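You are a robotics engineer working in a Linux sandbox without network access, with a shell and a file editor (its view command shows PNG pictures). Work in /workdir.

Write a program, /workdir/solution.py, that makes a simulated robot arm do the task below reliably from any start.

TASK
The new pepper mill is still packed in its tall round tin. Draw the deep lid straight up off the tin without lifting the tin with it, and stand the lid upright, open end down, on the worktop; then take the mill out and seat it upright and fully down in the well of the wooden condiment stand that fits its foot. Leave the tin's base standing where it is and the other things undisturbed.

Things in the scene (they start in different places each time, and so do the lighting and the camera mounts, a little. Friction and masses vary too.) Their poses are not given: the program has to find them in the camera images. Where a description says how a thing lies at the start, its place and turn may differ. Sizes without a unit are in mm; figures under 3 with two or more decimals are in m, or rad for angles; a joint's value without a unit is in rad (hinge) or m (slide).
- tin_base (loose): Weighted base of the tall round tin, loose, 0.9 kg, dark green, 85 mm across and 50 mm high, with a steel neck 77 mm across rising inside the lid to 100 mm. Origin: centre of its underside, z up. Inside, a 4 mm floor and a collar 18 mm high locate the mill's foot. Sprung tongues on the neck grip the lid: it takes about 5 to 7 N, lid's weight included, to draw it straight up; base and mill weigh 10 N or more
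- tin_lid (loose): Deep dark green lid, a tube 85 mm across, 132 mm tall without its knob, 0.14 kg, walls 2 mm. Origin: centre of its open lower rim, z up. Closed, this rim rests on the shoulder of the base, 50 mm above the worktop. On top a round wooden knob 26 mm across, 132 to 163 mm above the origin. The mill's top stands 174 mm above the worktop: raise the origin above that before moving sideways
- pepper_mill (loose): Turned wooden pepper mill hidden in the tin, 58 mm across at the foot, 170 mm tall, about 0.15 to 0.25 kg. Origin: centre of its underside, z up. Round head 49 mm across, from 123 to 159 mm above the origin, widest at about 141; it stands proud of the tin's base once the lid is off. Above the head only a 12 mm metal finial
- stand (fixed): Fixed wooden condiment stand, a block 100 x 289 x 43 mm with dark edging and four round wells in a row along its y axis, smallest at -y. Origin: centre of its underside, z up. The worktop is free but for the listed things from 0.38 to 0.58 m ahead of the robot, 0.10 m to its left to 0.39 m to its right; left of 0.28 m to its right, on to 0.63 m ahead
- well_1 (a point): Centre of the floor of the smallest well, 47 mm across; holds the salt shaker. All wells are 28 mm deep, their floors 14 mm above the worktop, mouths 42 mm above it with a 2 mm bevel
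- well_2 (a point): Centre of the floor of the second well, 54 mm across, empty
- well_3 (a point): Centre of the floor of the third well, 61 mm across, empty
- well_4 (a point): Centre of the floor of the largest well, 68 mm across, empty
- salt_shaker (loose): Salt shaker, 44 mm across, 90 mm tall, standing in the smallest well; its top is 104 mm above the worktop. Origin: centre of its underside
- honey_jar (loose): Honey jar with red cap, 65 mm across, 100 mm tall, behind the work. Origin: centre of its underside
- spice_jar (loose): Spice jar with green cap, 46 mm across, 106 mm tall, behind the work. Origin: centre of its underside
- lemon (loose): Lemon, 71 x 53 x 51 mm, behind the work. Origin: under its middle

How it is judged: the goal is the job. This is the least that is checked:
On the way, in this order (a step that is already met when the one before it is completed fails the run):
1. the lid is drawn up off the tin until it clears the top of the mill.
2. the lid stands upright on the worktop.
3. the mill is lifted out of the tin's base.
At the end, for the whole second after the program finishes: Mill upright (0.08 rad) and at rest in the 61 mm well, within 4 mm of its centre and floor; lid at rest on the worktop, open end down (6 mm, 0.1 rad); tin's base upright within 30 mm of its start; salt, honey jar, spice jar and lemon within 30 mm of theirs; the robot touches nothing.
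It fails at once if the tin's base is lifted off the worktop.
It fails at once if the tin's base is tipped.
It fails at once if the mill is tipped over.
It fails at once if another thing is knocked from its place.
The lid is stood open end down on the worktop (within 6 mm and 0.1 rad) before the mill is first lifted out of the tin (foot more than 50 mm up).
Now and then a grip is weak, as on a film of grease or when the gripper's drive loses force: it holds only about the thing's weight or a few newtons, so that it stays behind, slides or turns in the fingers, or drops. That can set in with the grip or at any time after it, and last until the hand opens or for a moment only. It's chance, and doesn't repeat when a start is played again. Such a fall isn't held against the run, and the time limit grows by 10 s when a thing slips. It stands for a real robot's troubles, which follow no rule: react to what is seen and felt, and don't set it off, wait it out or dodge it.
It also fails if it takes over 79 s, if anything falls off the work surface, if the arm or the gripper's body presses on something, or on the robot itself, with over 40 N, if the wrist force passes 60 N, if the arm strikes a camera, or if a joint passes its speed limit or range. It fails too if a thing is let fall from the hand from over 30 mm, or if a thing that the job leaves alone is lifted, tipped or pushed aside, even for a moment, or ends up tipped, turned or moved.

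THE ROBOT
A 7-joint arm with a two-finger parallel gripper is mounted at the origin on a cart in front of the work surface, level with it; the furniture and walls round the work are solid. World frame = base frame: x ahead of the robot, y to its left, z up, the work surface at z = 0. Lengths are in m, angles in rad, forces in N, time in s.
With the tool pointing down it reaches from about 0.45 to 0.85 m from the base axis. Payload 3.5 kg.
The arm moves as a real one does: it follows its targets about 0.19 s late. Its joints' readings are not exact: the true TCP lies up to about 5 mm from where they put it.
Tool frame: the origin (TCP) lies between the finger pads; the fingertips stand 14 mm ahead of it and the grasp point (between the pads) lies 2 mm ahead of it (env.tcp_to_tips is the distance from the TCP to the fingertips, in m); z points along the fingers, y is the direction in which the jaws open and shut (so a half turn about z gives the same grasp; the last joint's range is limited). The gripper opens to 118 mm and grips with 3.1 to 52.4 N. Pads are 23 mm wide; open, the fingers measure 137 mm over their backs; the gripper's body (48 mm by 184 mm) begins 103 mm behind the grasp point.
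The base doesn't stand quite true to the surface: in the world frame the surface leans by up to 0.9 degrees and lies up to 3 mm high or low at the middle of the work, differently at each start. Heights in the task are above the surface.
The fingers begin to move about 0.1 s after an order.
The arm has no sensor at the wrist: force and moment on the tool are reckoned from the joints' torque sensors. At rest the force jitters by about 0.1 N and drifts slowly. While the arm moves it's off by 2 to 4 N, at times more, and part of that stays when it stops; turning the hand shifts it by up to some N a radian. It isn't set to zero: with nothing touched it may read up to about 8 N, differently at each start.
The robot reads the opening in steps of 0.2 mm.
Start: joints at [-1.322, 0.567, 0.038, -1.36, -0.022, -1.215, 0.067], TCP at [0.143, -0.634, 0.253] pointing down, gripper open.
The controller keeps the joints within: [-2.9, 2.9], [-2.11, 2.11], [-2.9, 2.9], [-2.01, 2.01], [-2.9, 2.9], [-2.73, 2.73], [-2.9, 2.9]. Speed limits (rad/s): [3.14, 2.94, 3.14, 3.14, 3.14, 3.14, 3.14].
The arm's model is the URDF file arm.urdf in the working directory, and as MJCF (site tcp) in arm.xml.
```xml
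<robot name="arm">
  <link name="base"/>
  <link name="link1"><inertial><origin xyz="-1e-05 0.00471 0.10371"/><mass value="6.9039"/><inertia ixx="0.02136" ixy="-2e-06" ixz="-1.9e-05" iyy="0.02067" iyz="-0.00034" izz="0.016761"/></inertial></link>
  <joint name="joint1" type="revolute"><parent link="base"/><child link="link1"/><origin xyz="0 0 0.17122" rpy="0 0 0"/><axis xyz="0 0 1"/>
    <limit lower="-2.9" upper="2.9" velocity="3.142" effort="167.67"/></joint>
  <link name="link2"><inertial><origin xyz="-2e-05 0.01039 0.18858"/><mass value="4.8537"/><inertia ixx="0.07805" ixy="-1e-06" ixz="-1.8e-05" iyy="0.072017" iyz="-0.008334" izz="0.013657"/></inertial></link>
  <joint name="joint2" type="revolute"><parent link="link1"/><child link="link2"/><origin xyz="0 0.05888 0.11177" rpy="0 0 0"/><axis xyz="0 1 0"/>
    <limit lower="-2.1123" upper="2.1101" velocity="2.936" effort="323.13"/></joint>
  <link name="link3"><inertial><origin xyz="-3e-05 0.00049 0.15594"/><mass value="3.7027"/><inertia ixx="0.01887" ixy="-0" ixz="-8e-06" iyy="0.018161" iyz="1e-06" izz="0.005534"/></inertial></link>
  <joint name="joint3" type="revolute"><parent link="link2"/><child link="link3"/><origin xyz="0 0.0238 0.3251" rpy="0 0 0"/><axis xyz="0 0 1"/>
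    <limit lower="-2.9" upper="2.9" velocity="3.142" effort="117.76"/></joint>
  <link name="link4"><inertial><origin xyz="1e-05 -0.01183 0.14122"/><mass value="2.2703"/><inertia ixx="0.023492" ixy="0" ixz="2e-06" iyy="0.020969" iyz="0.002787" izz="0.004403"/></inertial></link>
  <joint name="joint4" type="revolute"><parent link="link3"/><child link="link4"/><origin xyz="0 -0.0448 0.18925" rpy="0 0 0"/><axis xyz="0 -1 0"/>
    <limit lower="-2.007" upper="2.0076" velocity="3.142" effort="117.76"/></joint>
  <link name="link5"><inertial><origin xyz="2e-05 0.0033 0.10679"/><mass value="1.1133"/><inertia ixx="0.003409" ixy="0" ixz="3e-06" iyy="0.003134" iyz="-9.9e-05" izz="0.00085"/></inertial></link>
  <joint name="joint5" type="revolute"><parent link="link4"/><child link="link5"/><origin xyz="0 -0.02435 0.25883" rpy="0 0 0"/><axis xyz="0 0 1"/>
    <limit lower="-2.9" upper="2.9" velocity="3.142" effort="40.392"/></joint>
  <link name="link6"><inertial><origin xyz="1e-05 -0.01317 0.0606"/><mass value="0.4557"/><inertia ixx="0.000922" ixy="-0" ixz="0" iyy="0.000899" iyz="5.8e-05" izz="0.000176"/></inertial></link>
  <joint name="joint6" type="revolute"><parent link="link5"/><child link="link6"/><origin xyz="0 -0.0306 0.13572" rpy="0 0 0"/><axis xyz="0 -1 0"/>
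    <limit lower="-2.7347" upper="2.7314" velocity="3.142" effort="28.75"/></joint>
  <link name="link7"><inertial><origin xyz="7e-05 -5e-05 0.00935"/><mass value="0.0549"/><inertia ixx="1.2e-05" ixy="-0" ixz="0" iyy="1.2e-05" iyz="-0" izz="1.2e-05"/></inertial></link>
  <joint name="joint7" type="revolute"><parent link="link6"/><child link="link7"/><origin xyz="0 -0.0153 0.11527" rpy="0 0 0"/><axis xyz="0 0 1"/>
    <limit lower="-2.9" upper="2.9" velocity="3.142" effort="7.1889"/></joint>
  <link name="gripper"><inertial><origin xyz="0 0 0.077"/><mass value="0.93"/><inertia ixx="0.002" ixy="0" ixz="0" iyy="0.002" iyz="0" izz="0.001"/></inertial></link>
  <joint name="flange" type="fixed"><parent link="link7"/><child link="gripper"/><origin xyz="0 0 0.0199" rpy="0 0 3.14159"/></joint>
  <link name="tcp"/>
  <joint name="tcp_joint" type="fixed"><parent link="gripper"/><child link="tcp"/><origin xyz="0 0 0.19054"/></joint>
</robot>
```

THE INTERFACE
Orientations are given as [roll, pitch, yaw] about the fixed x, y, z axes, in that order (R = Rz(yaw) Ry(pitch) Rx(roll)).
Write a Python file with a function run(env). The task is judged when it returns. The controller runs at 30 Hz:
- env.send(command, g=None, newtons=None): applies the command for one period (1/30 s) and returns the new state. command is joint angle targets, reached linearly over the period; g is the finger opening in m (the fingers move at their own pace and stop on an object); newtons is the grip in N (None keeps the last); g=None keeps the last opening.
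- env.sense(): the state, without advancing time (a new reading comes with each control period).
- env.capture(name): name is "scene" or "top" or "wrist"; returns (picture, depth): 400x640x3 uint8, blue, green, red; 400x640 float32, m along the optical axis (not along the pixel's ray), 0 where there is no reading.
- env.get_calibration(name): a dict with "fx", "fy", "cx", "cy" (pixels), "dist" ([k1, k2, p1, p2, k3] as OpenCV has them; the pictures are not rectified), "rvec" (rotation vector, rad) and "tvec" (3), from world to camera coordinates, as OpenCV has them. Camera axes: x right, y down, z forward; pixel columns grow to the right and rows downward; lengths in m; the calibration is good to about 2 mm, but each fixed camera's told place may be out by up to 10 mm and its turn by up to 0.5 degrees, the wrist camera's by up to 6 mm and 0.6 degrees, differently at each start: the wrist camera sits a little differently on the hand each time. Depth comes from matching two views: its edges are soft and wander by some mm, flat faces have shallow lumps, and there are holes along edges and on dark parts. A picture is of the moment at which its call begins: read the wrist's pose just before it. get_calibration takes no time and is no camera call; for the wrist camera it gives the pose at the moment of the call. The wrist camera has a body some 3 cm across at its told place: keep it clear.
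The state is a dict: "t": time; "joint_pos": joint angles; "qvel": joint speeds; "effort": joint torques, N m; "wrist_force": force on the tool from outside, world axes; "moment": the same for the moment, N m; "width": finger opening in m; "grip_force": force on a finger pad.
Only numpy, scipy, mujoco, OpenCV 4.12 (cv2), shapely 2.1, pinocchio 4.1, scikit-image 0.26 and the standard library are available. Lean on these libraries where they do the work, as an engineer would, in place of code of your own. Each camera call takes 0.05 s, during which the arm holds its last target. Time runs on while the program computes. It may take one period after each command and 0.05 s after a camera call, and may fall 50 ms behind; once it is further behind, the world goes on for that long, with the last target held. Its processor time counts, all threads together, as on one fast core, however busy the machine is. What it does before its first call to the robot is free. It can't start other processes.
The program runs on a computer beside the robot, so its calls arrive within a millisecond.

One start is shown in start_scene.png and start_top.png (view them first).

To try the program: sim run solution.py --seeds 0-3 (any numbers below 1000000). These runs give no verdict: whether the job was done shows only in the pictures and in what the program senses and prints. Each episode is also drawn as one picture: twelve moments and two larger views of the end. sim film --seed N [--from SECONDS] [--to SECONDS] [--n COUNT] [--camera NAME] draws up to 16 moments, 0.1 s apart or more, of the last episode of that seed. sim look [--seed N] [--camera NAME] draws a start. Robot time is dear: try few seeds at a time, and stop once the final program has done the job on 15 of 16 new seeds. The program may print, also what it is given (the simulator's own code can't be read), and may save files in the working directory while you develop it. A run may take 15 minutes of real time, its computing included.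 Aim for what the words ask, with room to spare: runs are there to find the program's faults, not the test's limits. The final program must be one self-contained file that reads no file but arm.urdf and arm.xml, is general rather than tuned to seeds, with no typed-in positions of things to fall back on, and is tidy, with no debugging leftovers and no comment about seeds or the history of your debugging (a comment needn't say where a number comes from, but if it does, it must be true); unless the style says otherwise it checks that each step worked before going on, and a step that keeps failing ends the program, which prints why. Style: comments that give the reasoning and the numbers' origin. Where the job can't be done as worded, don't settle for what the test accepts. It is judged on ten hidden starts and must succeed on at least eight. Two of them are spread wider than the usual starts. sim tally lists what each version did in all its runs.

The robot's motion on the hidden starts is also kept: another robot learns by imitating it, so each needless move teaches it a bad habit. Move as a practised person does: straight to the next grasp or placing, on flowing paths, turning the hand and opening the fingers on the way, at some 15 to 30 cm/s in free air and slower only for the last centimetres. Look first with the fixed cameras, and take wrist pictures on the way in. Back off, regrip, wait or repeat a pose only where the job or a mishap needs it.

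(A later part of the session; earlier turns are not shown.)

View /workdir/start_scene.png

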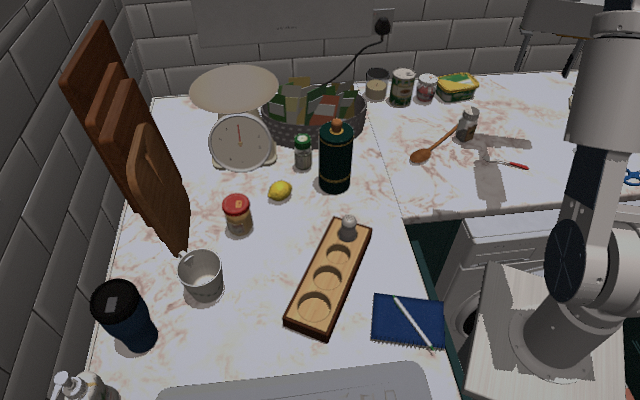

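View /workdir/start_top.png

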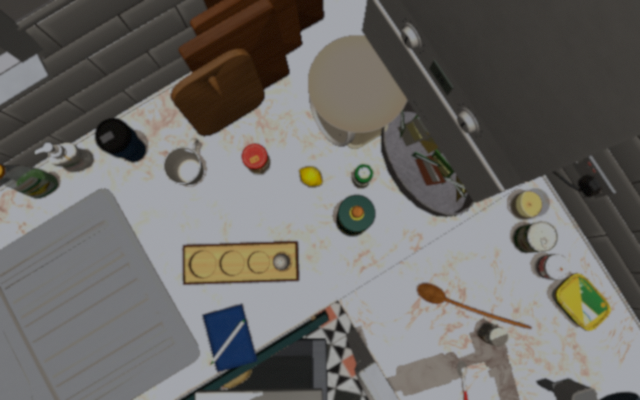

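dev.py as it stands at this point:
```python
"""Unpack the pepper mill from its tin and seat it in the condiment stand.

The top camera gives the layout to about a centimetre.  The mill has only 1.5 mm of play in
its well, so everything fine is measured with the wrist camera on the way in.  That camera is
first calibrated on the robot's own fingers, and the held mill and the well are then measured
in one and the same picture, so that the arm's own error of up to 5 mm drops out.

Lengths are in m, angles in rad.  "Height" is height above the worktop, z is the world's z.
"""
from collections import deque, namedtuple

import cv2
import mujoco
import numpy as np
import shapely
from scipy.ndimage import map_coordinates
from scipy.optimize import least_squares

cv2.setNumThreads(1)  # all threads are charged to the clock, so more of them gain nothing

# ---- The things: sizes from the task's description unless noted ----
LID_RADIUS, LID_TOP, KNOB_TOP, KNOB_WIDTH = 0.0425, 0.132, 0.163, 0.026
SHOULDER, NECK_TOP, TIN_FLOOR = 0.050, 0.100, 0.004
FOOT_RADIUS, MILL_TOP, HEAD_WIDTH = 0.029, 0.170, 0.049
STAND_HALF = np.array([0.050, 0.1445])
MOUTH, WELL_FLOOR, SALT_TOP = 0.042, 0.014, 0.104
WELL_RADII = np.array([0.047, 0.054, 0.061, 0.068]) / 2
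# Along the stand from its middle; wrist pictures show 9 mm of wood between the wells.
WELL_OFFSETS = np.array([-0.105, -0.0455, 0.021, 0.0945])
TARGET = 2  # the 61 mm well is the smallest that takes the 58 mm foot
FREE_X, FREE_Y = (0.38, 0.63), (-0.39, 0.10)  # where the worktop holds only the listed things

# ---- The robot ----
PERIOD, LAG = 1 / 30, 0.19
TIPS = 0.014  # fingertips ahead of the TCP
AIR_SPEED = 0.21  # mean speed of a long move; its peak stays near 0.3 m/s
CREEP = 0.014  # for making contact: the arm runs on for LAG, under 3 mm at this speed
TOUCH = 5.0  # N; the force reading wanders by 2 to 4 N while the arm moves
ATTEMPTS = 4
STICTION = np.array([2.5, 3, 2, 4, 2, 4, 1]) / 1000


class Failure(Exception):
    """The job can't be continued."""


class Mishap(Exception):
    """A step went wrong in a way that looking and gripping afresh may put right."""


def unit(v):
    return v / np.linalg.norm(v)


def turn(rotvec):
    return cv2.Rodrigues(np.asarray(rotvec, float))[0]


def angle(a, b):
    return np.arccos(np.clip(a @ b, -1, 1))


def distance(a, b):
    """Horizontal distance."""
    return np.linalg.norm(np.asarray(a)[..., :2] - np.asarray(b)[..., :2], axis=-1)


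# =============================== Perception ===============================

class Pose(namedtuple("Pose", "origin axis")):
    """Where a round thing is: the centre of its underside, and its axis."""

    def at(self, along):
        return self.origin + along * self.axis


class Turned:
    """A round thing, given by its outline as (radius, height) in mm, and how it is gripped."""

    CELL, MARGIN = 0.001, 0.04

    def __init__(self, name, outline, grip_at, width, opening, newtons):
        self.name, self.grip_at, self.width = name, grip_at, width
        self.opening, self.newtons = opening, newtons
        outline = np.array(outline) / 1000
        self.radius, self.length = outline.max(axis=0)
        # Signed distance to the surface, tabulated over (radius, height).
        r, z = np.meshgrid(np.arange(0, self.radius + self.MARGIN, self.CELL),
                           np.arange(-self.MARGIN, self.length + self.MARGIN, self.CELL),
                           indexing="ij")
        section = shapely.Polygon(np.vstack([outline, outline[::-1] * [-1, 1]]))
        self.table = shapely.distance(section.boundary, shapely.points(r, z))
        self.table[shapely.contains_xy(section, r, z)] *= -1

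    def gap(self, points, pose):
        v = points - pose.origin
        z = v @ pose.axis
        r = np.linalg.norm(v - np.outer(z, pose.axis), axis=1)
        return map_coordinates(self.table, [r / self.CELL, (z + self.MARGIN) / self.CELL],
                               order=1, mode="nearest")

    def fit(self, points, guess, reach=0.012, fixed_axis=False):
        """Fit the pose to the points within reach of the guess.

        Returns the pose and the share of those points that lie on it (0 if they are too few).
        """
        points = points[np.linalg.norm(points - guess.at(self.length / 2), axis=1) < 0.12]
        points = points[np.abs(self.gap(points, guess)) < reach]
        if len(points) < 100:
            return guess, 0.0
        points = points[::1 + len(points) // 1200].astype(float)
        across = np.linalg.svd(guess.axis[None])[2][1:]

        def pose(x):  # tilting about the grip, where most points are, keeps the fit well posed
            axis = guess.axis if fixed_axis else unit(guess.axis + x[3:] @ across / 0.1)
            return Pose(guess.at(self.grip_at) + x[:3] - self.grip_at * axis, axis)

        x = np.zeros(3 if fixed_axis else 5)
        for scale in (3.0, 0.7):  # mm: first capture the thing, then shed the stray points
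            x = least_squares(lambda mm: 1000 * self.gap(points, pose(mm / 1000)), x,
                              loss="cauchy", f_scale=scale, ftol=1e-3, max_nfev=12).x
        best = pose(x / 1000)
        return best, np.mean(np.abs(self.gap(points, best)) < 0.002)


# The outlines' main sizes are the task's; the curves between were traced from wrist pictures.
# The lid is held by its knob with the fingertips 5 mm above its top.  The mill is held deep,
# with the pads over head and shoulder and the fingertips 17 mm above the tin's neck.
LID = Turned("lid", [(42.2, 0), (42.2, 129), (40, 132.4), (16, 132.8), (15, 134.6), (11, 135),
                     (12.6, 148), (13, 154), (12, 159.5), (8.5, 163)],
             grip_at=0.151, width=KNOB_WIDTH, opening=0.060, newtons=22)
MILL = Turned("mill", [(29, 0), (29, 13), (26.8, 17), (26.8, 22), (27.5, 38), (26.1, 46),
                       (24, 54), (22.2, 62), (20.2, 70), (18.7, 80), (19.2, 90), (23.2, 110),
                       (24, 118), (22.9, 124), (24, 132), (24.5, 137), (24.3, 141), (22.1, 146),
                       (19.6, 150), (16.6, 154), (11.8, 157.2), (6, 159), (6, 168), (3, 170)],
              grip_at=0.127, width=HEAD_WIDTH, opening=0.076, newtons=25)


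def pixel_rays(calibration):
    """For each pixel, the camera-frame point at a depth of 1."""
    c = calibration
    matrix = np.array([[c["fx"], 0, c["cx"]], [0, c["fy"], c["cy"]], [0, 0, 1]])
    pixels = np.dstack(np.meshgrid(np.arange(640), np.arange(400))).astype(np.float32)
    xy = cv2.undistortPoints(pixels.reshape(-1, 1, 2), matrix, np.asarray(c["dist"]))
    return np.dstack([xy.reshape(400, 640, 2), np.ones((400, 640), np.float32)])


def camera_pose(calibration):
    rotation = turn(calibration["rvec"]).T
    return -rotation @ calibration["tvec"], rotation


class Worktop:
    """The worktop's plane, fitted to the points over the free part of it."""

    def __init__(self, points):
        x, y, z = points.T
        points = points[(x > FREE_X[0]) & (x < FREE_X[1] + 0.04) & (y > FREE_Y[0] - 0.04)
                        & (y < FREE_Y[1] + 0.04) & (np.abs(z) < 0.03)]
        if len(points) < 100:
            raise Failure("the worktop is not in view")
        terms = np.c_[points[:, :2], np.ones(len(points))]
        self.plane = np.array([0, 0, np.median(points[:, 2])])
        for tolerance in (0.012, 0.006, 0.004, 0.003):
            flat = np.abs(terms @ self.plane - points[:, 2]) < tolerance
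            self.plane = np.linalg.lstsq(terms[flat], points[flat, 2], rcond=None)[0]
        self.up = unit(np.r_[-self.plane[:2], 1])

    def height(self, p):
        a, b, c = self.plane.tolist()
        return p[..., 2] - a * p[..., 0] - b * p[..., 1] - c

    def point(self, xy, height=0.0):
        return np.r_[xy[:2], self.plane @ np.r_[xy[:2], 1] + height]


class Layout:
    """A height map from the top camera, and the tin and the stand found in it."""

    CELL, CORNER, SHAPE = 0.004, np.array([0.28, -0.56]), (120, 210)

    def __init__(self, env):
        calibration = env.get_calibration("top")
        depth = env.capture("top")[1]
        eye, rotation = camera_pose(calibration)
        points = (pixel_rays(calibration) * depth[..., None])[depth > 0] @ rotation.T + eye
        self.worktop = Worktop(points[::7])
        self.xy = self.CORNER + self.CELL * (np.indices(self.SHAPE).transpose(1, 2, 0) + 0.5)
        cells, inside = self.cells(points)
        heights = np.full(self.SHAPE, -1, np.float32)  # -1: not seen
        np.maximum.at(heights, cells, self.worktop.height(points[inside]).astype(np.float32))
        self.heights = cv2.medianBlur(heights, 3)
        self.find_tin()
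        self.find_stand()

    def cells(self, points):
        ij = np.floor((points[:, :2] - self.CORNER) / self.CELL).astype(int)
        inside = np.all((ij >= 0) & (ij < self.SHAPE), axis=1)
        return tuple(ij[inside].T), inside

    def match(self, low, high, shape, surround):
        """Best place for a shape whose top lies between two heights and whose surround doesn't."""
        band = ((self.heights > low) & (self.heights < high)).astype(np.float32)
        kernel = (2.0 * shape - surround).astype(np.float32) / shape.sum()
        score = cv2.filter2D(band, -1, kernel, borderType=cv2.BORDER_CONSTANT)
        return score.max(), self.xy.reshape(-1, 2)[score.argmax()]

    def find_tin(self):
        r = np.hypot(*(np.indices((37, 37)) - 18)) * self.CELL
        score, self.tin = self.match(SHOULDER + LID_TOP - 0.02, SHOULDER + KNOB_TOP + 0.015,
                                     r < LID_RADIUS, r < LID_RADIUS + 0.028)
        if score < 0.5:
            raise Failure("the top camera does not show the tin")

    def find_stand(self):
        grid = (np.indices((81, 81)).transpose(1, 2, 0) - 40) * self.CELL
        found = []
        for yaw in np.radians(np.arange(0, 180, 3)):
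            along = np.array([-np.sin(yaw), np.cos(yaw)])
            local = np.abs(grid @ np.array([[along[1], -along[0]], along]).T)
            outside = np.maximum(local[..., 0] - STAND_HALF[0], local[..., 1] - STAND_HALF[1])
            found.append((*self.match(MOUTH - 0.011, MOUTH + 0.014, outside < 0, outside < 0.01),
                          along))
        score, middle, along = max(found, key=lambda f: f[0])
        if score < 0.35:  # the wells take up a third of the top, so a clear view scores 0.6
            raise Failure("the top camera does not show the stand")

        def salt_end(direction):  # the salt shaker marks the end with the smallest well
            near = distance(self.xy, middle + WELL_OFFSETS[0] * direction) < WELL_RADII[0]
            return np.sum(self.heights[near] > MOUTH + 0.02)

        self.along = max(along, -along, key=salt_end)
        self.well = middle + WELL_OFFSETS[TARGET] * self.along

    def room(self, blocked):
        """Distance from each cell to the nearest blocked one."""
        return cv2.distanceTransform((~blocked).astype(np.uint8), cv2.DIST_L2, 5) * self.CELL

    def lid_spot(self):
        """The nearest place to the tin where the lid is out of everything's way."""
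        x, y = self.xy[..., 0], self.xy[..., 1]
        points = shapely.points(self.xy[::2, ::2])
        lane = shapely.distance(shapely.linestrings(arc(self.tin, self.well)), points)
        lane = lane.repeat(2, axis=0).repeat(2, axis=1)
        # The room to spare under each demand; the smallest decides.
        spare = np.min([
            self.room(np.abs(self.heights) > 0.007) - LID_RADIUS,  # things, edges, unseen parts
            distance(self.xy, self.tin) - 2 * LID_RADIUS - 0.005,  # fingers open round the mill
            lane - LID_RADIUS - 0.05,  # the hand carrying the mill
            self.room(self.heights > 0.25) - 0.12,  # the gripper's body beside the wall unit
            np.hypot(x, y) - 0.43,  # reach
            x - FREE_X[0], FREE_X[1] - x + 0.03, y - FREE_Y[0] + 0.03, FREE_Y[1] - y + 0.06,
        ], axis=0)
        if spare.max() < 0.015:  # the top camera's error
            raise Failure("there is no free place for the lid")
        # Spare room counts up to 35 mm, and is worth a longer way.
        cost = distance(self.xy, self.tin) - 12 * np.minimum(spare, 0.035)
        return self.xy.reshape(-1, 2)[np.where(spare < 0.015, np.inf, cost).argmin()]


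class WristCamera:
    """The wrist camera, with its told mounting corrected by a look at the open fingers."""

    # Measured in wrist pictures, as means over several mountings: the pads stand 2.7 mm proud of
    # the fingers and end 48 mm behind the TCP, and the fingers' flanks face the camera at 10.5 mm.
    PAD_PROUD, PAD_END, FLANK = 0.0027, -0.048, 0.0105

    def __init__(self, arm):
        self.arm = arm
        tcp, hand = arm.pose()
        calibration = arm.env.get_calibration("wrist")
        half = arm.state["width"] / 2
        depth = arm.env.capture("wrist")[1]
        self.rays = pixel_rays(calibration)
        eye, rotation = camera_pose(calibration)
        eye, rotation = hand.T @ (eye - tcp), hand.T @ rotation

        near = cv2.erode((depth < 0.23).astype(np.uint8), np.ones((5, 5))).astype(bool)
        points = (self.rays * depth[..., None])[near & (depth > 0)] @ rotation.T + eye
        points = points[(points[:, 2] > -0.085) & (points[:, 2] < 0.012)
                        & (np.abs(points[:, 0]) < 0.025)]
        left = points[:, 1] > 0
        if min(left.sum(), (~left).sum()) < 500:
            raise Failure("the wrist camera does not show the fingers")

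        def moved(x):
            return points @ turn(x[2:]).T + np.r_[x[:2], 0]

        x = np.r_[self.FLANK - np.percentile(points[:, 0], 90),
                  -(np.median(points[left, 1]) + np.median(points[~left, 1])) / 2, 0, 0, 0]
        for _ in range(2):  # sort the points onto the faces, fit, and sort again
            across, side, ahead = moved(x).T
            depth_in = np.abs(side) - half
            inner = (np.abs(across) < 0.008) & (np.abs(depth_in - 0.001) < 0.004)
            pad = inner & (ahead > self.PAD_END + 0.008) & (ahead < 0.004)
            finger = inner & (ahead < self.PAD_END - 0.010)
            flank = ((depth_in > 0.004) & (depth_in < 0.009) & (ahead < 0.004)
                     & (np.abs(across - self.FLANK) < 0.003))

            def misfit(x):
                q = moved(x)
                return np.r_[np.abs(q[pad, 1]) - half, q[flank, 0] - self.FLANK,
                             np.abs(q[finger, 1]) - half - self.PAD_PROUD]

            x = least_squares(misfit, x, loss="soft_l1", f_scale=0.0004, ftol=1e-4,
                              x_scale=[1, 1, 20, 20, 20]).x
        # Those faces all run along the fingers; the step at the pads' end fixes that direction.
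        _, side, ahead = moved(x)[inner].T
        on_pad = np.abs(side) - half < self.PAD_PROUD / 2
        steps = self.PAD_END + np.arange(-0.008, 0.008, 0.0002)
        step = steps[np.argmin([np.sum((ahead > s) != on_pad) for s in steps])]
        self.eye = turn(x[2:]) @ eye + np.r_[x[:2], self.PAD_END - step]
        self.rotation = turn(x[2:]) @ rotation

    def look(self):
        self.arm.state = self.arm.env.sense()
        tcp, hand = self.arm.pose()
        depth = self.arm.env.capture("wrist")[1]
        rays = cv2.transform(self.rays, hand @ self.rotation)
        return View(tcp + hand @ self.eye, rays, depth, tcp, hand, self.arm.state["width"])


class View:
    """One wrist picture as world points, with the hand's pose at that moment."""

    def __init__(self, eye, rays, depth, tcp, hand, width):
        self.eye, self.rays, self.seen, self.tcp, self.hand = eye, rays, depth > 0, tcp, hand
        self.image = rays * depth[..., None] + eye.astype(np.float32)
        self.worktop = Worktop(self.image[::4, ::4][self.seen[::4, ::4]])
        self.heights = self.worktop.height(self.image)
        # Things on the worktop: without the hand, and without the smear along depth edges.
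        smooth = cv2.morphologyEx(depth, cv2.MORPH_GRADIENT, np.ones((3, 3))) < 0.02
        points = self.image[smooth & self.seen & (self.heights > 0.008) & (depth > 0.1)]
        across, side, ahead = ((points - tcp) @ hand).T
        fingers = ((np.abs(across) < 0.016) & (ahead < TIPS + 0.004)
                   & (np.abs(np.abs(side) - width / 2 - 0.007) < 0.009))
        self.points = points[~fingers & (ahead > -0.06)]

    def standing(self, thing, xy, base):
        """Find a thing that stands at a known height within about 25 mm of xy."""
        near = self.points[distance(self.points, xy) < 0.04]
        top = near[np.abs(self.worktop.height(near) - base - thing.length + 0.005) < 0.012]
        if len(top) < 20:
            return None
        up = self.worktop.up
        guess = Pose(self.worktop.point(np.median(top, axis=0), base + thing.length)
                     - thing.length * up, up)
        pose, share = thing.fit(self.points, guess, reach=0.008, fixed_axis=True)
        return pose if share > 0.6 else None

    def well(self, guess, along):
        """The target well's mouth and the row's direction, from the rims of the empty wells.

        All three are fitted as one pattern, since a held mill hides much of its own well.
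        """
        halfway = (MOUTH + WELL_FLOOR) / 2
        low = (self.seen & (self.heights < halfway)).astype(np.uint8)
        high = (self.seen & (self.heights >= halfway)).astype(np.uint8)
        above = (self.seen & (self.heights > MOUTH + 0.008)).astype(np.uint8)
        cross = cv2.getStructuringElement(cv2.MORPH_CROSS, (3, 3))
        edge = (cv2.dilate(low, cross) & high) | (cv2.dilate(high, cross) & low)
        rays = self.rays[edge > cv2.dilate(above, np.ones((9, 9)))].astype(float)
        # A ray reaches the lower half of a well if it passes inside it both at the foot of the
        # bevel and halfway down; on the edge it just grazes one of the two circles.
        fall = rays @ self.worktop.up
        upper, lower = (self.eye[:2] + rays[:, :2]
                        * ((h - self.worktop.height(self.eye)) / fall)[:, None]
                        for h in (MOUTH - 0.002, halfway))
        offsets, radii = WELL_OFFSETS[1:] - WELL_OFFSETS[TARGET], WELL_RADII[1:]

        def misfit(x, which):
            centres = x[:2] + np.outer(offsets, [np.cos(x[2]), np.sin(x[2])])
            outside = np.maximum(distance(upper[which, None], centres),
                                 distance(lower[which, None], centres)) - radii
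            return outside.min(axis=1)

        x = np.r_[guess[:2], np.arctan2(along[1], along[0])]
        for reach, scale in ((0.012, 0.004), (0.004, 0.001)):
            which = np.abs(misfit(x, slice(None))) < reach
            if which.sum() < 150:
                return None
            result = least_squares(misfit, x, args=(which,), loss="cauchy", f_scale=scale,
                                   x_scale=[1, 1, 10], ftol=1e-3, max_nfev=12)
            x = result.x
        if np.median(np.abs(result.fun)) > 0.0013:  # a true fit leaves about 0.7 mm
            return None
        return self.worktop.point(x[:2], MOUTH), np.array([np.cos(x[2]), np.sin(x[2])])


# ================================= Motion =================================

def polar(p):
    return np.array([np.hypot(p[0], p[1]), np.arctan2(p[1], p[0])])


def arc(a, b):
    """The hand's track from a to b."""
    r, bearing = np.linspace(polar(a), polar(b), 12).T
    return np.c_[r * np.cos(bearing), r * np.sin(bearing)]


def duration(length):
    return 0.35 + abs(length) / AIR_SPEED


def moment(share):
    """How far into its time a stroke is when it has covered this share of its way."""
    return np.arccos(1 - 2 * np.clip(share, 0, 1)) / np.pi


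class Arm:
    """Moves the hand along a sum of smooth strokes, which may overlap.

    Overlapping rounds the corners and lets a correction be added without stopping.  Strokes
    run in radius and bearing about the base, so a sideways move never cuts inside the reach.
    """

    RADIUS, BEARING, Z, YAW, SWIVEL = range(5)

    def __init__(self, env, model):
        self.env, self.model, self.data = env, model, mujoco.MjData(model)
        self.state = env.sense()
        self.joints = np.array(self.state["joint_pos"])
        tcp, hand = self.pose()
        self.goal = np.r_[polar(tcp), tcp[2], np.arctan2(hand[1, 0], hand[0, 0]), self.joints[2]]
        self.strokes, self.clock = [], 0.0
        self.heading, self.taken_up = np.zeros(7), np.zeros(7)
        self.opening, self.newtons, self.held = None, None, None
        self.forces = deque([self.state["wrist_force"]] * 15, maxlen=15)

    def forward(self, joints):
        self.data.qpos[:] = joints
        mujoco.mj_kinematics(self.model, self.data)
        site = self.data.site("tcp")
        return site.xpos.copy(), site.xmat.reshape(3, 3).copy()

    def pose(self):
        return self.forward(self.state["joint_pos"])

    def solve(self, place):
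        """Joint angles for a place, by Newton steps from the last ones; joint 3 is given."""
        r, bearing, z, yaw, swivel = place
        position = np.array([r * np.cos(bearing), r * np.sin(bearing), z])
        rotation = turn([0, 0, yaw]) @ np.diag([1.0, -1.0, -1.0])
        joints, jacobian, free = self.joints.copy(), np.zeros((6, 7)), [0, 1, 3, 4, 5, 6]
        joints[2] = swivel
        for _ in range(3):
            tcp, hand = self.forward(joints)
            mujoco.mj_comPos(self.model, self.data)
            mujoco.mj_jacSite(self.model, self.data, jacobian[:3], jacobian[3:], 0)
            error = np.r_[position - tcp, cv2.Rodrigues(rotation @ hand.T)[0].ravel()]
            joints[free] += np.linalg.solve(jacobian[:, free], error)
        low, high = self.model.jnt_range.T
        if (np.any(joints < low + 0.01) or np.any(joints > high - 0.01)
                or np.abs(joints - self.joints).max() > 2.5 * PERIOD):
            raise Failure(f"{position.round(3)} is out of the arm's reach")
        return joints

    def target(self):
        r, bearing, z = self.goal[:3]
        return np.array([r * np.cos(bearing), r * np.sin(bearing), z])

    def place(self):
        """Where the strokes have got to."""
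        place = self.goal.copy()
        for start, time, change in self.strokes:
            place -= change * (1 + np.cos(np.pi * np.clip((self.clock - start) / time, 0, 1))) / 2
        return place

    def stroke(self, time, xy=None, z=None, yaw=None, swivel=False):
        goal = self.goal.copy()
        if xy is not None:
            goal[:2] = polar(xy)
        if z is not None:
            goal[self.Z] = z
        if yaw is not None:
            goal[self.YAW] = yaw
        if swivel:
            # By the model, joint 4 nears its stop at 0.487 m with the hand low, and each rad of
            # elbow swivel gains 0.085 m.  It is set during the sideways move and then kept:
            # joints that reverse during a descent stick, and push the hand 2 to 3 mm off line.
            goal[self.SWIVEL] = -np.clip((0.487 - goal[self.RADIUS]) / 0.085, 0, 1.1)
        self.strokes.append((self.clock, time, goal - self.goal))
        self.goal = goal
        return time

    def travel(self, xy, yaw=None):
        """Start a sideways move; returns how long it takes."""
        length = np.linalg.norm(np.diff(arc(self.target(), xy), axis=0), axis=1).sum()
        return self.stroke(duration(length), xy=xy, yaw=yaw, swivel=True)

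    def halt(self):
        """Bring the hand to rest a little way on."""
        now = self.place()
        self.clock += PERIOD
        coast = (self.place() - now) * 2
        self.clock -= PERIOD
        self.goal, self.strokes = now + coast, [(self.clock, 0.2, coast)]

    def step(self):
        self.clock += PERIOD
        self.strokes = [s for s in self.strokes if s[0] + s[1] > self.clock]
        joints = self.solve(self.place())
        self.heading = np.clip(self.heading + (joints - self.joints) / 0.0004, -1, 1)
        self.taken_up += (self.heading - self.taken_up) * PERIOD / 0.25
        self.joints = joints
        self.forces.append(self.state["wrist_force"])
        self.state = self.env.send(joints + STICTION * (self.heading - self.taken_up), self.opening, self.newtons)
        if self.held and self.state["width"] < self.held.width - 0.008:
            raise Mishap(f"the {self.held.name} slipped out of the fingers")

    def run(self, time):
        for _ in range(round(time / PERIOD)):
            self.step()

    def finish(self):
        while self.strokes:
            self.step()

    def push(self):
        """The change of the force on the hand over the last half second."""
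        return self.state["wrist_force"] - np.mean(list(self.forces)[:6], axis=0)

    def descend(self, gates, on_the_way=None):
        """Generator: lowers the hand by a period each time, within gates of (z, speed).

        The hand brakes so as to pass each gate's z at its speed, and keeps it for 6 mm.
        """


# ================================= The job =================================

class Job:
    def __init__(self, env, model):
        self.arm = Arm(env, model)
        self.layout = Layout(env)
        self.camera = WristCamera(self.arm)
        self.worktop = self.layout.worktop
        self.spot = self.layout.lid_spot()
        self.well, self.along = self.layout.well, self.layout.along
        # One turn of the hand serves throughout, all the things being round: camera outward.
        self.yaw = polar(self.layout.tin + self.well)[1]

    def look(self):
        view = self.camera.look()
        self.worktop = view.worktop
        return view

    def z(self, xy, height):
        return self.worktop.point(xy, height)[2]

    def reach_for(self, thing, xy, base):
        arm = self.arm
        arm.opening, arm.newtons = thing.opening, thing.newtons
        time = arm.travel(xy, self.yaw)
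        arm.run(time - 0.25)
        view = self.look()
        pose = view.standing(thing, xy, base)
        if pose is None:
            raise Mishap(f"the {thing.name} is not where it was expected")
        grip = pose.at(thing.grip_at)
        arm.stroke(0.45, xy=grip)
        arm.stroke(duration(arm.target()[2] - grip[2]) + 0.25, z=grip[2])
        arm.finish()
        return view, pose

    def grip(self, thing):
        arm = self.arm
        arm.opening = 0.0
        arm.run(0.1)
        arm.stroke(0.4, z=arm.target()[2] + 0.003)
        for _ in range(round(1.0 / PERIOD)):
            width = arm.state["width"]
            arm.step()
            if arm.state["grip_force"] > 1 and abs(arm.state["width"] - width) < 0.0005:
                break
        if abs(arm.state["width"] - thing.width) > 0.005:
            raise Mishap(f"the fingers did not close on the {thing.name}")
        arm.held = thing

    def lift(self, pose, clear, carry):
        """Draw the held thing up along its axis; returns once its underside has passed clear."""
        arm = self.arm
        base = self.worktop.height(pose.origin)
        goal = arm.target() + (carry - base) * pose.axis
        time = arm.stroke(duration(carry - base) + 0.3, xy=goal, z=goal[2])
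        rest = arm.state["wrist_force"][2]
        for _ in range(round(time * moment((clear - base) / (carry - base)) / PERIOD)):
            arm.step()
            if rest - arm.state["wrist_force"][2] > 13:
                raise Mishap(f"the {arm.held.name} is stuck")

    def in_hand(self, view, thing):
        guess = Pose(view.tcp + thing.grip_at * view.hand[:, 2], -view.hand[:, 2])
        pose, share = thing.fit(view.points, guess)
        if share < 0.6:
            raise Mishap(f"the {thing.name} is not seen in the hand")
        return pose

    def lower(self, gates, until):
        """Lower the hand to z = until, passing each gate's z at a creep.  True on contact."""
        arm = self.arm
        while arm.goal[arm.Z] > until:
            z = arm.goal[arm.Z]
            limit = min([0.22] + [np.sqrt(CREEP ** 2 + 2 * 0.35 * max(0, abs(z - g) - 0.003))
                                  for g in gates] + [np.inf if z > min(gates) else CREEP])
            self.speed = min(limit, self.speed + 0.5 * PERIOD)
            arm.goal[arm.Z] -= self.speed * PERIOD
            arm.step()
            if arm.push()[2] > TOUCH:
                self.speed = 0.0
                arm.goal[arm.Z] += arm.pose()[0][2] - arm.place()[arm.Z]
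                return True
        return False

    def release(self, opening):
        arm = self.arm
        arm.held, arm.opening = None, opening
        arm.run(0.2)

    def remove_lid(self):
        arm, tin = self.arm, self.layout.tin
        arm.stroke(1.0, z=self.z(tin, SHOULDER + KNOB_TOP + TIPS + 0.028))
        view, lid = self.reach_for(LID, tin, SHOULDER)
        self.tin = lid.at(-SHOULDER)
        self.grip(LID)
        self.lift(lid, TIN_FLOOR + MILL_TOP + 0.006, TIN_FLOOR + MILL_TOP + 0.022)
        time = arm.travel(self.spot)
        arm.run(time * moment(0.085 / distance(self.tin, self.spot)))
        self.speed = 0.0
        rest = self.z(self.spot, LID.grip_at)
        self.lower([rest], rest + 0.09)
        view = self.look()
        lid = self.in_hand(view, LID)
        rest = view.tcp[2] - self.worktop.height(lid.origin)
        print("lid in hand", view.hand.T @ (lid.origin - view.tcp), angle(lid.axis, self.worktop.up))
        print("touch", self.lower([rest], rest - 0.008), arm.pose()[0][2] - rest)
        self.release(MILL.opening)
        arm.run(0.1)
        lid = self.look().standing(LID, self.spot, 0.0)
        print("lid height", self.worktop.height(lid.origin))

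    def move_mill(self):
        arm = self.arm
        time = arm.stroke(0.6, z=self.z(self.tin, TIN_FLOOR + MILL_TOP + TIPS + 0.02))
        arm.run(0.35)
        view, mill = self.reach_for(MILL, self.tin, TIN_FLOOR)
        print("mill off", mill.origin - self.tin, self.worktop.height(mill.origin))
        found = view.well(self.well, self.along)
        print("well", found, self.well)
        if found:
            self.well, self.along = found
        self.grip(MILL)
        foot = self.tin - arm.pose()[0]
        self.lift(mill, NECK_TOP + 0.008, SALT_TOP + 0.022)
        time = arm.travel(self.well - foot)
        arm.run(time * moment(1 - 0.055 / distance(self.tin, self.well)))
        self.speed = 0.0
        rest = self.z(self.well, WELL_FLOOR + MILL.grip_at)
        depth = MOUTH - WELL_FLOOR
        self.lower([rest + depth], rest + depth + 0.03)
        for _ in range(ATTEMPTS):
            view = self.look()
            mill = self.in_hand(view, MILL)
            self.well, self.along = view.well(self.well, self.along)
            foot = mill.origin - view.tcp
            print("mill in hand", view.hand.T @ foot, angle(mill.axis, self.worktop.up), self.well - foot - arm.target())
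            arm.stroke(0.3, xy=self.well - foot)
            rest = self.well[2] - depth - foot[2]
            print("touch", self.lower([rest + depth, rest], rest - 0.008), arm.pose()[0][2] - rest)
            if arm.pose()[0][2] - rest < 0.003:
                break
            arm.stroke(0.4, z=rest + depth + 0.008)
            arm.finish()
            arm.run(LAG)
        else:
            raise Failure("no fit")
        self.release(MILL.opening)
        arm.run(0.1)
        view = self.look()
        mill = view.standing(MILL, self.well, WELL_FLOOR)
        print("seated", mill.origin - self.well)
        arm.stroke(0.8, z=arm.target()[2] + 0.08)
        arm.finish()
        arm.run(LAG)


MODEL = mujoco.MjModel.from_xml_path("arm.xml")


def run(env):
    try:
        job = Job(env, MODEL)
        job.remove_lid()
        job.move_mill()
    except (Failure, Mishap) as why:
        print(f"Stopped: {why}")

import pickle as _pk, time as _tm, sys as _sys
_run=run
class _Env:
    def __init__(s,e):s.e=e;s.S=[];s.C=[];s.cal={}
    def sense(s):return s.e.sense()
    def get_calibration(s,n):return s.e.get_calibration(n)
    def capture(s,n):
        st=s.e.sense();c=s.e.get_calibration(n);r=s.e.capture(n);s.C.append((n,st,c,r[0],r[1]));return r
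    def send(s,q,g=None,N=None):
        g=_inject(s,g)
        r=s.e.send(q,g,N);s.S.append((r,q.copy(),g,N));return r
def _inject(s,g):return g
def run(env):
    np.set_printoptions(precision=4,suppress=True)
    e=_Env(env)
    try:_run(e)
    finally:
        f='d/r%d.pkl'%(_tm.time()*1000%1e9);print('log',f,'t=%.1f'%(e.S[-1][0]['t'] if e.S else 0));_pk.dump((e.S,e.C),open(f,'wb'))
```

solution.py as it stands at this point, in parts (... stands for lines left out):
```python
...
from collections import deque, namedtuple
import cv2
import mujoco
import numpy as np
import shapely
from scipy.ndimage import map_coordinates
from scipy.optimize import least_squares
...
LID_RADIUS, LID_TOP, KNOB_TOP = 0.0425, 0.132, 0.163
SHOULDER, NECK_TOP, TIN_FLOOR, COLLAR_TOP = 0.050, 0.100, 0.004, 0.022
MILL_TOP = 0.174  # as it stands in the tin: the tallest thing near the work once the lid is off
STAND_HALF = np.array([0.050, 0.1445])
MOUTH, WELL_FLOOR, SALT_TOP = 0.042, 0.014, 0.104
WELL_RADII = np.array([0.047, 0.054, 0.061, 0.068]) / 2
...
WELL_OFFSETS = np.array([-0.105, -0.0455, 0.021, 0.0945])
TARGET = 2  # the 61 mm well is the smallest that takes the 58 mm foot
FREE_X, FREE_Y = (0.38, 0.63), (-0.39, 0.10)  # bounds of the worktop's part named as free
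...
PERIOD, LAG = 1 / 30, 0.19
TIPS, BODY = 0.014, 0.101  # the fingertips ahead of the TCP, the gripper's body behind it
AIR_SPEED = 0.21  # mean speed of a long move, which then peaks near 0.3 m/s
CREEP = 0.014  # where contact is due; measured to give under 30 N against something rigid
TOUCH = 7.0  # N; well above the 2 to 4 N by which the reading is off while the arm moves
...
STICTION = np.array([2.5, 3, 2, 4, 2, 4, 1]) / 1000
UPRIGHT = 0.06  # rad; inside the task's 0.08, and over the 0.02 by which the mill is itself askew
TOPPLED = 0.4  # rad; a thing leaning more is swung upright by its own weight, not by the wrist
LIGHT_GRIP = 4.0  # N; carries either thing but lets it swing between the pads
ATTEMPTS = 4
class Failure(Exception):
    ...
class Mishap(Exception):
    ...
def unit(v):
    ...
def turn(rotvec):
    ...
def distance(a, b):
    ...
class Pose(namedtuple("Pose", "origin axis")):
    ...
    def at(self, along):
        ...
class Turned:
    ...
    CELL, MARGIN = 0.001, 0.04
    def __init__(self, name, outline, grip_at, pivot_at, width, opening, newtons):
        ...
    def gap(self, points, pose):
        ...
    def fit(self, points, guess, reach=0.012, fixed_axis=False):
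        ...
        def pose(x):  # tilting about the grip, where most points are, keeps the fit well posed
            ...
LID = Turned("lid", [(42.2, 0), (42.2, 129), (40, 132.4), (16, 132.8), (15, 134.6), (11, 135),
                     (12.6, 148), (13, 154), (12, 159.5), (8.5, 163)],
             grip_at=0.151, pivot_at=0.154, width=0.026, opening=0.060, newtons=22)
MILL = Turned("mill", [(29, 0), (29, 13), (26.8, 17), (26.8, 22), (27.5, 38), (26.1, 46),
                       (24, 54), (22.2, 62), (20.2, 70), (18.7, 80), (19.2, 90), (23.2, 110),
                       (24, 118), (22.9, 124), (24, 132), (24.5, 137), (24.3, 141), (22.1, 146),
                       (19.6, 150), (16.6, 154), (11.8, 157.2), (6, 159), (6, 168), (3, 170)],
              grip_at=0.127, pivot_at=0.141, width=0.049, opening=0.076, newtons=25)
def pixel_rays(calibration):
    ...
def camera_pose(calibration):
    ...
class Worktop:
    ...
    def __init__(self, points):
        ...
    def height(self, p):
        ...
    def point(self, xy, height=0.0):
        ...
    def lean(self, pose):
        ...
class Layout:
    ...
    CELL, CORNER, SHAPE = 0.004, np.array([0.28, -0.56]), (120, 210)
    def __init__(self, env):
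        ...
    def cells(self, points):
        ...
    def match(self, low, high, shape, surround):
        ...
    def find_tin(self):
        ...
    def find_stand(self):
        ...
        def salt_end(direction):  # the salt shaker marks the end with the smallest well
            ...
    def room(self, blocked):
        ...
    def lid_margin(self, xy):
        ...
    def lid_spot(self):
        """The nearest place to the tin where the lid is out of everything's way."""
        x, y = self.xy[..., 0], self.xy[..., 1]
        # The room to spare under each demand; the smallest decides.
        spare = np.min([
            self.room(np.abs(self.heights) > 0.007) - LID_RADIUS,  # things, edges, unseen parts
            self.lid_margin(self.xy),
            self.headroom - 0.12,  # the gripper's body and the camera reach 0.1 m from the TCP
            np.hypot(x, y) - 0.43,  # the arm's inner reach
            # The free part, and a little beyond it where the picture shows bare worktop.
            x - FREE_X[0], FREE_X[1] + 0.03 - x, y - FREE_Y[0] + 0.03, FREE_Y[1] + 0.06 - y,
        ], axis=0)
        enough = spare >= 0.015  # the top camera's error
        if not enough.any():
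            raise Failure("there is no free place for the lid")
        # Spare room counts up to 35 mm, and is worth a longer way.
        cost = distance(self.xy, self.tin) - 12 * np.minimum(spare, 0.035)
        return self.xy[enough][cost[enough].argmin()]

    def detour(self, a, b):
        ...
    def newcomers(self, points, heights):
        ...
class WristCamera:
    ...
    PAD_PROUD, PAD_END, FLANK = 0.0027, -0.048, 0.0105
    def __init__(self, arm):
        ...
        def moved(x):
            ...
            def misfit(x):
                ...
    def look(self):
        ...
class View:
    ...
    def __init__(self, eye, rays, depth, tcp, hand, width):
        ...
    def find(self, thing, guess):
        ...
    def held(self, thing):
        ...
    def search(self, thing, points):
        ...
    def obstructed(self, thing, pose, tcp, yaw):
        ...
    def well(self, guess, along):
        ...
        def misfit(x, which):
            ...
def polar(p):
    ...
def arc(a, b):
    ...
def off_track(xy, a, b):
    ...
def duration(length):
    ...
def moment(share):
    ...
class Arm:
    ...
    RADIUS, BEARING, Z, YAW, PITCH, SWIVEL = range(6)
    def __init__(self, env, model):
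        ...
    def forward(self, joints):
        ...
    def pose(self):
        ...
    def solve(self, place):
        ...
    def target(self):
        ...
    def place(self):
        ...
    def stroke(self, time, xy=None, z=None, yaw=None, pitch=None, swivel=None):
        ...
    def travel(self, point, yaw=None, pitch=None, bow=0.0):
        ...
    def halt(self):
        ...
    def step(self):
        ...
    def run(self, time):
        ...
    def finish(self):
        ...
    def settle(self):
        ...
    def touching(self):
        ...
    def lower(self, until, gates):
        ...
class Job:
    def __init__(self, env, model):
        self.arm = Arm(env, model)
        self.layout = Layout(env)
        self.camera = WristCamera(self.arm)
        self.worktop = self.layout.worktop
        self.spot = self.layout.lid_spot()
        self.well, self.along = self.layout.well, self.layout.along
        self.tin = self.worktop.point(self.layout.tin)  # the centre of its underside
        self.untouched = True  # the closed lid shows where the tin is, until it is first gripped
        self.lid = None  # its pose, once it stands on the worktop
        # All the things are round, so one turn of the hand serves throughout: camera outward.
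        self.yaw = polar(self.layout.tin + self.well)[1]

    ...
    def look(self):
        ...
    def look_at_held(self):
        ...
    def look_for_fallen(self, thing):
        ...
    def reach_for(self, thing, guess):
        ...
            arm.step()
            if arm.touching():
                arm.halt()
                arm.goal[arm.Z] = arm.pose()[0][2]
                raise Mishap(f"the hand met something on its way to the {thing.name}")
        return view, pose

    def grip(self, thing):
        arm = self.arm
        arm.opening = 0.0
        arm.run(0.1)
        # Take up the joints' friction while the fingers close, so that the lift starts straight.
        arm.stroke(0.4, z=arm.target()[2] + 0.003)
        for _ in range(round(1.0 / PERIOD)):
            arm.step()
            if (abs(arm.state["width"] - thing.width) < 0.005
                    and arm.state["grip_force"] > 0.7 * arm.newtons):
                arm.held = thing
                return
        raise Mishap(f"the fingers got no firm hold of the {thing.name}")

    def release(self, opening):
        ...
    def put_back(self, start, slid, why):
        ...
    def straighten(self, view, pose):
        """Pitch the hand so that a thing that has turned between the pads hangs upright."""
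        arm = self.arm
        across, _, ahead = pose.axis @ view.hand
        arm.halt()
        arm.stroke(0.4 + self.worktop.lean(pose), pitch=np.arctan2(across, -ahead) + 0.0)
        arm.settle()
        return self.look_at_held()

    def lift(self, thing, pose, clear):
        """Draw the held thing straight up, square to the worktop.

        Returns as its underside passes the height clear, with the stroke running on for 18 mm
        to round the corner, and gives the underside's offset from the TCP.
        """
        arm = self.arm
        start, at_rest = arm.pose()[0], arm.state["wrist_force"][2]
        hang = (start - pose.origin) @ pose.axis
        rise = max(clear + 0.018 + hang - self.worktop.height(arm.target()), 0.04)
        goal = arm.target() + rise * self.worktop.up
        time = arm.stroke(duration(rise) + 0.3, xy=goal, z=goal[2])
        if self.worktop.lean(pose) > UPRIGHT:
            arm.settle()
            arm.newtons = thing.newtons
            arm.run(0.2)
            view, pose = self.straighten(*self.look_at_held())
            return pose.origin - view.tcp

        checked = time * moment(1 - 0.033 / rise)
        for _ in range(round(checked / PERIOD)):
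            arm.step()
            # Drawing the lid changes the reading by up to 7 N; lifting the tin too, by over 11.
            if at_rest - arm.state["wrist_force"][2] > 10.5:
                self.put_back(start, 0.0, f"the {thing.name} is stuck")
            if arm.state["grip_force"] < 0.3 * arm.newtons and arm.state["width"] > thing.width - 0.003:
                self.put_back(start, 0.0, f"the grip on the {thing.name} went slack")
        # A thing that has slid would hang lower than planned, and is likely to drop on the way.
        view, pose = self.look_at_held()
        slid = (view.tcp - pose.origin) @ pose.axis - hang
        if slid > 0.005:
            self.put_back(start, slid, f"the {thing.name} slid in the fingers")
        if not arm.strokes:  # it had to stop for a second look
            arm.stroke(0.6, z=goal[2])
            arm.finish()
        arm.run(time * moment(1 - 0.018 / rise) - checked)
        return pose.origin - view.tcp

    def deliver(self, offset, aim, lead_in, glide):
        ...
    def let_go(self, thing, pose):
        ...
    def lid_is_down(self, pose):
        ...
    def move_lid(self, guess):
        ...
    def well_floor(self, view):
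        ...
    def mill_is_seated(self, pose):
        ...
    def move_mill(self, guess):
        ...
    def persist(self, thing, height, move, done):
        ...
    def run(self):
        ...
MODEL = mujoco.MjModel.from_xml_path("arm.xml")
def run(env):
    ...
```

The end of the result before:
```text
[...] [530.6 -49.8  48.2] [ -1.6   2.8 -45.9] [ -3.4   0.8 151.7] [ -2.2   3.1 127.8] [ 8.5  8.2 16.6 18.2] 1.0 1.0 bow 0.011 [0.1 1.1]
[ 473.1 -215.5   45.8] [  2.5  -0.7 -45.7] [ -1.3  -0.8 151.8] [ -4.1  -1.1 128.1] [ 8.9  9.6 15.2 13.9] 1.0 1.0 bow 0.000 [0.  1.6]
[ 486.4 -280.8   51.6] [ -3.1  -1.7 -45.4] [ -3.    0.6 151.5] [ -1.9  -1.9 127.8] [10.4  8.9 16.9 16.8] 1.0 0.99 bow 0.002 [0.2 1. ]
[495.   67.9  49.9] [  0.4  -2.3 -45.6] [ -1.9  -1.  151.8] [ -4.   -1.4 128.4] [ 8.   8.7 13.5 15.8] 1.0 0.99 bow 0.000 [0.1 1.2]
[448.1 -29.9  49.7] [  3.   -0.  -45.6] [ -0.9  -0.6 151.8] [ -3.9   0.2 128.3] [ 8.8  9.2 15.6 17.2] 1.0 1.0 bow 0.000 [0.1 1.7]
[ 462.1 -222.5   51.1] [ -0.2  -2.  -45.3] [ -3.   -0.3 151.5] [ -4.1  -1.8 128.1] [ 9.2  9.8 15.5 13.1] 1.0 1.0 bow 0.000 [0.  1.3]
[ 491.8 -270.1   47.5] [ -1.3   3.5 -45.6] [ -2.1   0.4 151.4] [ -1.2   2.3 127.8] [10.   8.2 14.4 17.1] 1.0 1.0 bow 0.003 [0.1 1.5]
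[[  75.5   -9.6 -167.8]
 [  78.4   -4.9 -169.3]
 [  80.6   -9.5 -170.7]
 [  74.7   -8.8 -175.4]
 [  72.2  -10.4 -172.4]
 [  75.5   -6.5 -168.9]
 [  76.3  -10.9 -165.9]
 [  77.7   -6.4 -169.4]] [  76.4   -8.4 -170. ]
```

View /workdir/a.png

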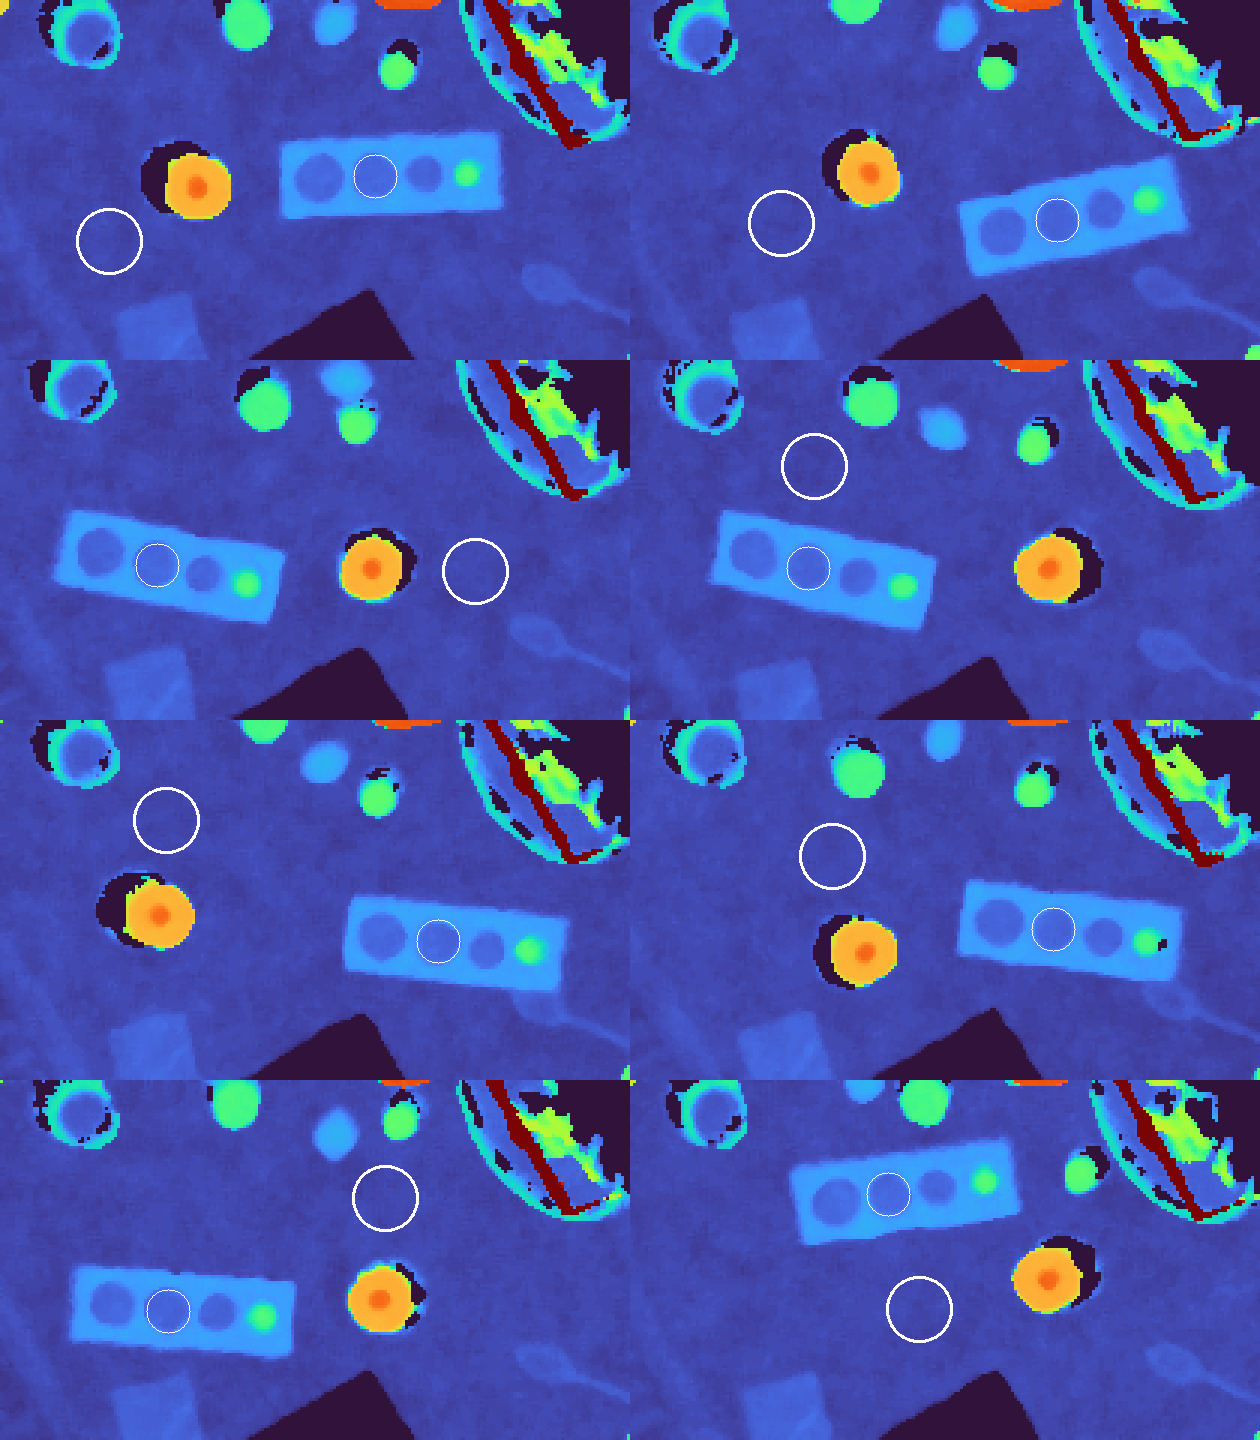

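```bash
cd /workdir; python - <<'E'
s=open('solution.py').read()
def rep(a,b):
    global s
    assert s.count(a)==1,(s.count(a),a)
    s=s.replace(a,b)
rep("-ahead) + 0.0)","-ahead))")
rep("up to 35 mm, and is worth","up to 30 mm, and is worth");rep("12 * np.minimum(spare, 0.035)","12 * np.minimum(spare, 0.03)")
rep('''    def grip(self, thing):
        arm = self.arm
        arm.opening = 0.0
        arm.run(0.1)
''','''    def grip(self, thing):
        arm = self.arm
        arm.opening = 0.0
        arm.run(0.1)
        self.unloaded = np.mean(list(arm.forces)[-4:], axis=0)[2]
''')
rep('''start, at_rest = arm.pose()[0], arm.state["wrist_force"][2]''','start = arm.pose()[0]')
rep('if at_rest - arm','if self.unloaded - arm')
rep("        self.lid = None  #","        self.unloaded = 0.0  # the vertical force reading just before the last grip\n        self.lid = None  #")
open('solution.py','w').write(s)
w=open('wrap.txt').read()
w=w.replace('''        g=_inject(s,g)
        r=s.e.send(q,g,N);''','''        fake=None
        if s.S:
            l=s.S[-1][0]
            if g==0 and l['grip_force']>2 and l['width']>.02 and (l['width']>.04)==(INJ[0]=='mill') and s.t0 is None and INJ[0]:s.t0=l['t'];s.w=l['width']
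            if s.t0 is not None and g==0 and INJ[1]<=l['t']-s.t0<INJ[1]+INJ[2]:
                g=s.w+INJ[3];fake=l
                if not s.said:print('inject at %.2f'%l['t']);s.said=1
        r=s.e.send(q,g,N)
        if s.said and s.t0+INJ[1]<=r['t']<s.t0+INJ[1]+INJ[2]+.2 and r['width']>s.w-.001 and not(s.S[-1][2] or 0)>.055:r=dict(r,grip_force=N,width=s.w)
        ''').replace("s.cal={}","s.t0=None;s.said=0").replace("def _inject(s,g):return g\n","""_pr=print
_E=[]
def print(*a):_pr('[%.1f]'%(_E[0].S[-1][0]['t'] if _E and _E[0].S else 0),*a)
_lf=Job.look_for_fallen
def _lf2(s,th):
    p=_lf(s,th);print('found',p.origin,'h %.4f lean %.2f'%(s.worktop.height(p.origin),s.worktop.lean(p)));return p
Job.look_for_fallen=_lf2
_st=Job.straighten
def _st2(s,v,p):
    print('lean in hand %.2f'%s.worktop.lean(p));v,p=_st(s,v,p);print('after %.2f'%s.worktop.lean(p));return v,p
Job.straighten=_st2
_lg=Job.let_go
def _lg2(s,th,p):
    p=_lg(s,th,p);print(th.name,'h %.4f lean %.3f'%(s.worktop.height(p.origin),s.worktop.lean(p)),'off well %.4f'%distance(p.origin,s.well_floor(None)));return p
Job.let_go=_lg2
""").replace("e=_Env(env)","e=_Env(env);_E[:]=[e]")
open('wrap.txt','w').write(w)
E
cat > go.sh <<'E'
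#!/bin/bash
# go.sh seeds [thing t D gap]
n=dev_$1_${2:-n}_${3:-0}.py; n=${n//[,-]/_}
{ cat solution.py; echo "INJ=('$2',${3:-0},${4:-0},${5:-0.003})"; cat wrap.txt; } > $n; sim run $n --seeds $1; rm $n
E
chmod +x go.sh; ./go.sh 9-10; ./go.sh 11 lid 0.0 0.8;  ./go.sh 12 mill 0.7 0.3
```

```text
seed 9: ran (23.97 s, 0.09 s of it while the program computed)
  peaks (forces smoothed over 0.04 s; joint_speed as a share of its limit): {'wrist_N': 39.34, 'joint_speed': 0.22}
  printed:
    [9.5] lid h -0.0002 lean 0.004 off well 0.3247
    [15.9] The mill stopped short of its place; lining it up again.
    [18.0] The mill stopped short of its place; lining it up again.
    [19.9] The mill stopped short of its place; lining it up again.
    [21.9] The mill stopped short of its place; lining it up again.
    [22.7] Stopped: the mill will not go down into its place.
    [22.7] log d/r214945302.pkl t=22.7
seed 10: ran (17.31 s, 0.11 s of it while the program computed)
  peaks (forces smoothed over 0.04 s; joint_speed as a share of its limit): {'wrist_N': 3.3, 'joint_speed': 0.16}
  printed:
    [8.1] lid h -0.0002 lean 0.000 off well 0.3271
    [15.0] mill h 0.0143 lean 0.034 off well 0.0012
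    [16.0] Done: the lid stands on the worktop and the mill is seated in its well.
    [16.0] log d/r214920378.pkl t=16.0
seed 9 drawn, picture: /workdir/pics/film_25_9.png
seed 10 drawn, picture: /workdir/pics/film_25_10.png
2 run
seed 11: ran (21.88 s, 0.35 s of it while the program computed)
  peaks (forces smoothed over 0.04 s; joint_speed as a share of its limit): {'wrist_N': 14.52, 'joint_speed': 0.17}
  printed:
    [3.8] inject at 3.82
    [4.9] Looking again: the lid slipped out of the fingers.
    [6.3] found [ 0.5098 -0.339   0.0445] h 0.0506 lean 0.00
    [12.1] lid h 0.0003 lean 0.001 off well 0.3154
    [19.6] mill h 0.0146 lean 0.013 off well 0.0011
    [20.6] Done: the lid stands on the worktop and the mill is seated in its well.
    [20.6] log d/r214996192.pkl t=20.6
seed 11 drawn, picture: /workdir/pics/film_26_11.png
1 run
seed 12: ran (22.31 s, 0.34 s of it while the program computed)
  peaks (forces smoothed over 0.04 s; joint_speed as a share of its limit): {'wrist_N': 3.15, 'joint_speed': 0.16}
  printed:
    [8.8] lid h -0.0001 lean 0.001 off well 0.3163
    [11.9] inject at 11.93
    [12.4] Looking again: the mill slipped out of the fingers.
    [13.6] found [ 0.5455 -0.1096  0.0023] h 0.0043 lean 0.02
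    [20.0] mill h 0.0140 lean 0.030 off well 0.0023
    [21.0] Done: the lid stands on the worktop and the mill is seated in its well.
    [21.0] log d/r215043747.pkl t=21.0
seed 12 drawn, picture: /workdir/pics/film_27_12.png
1 run
```

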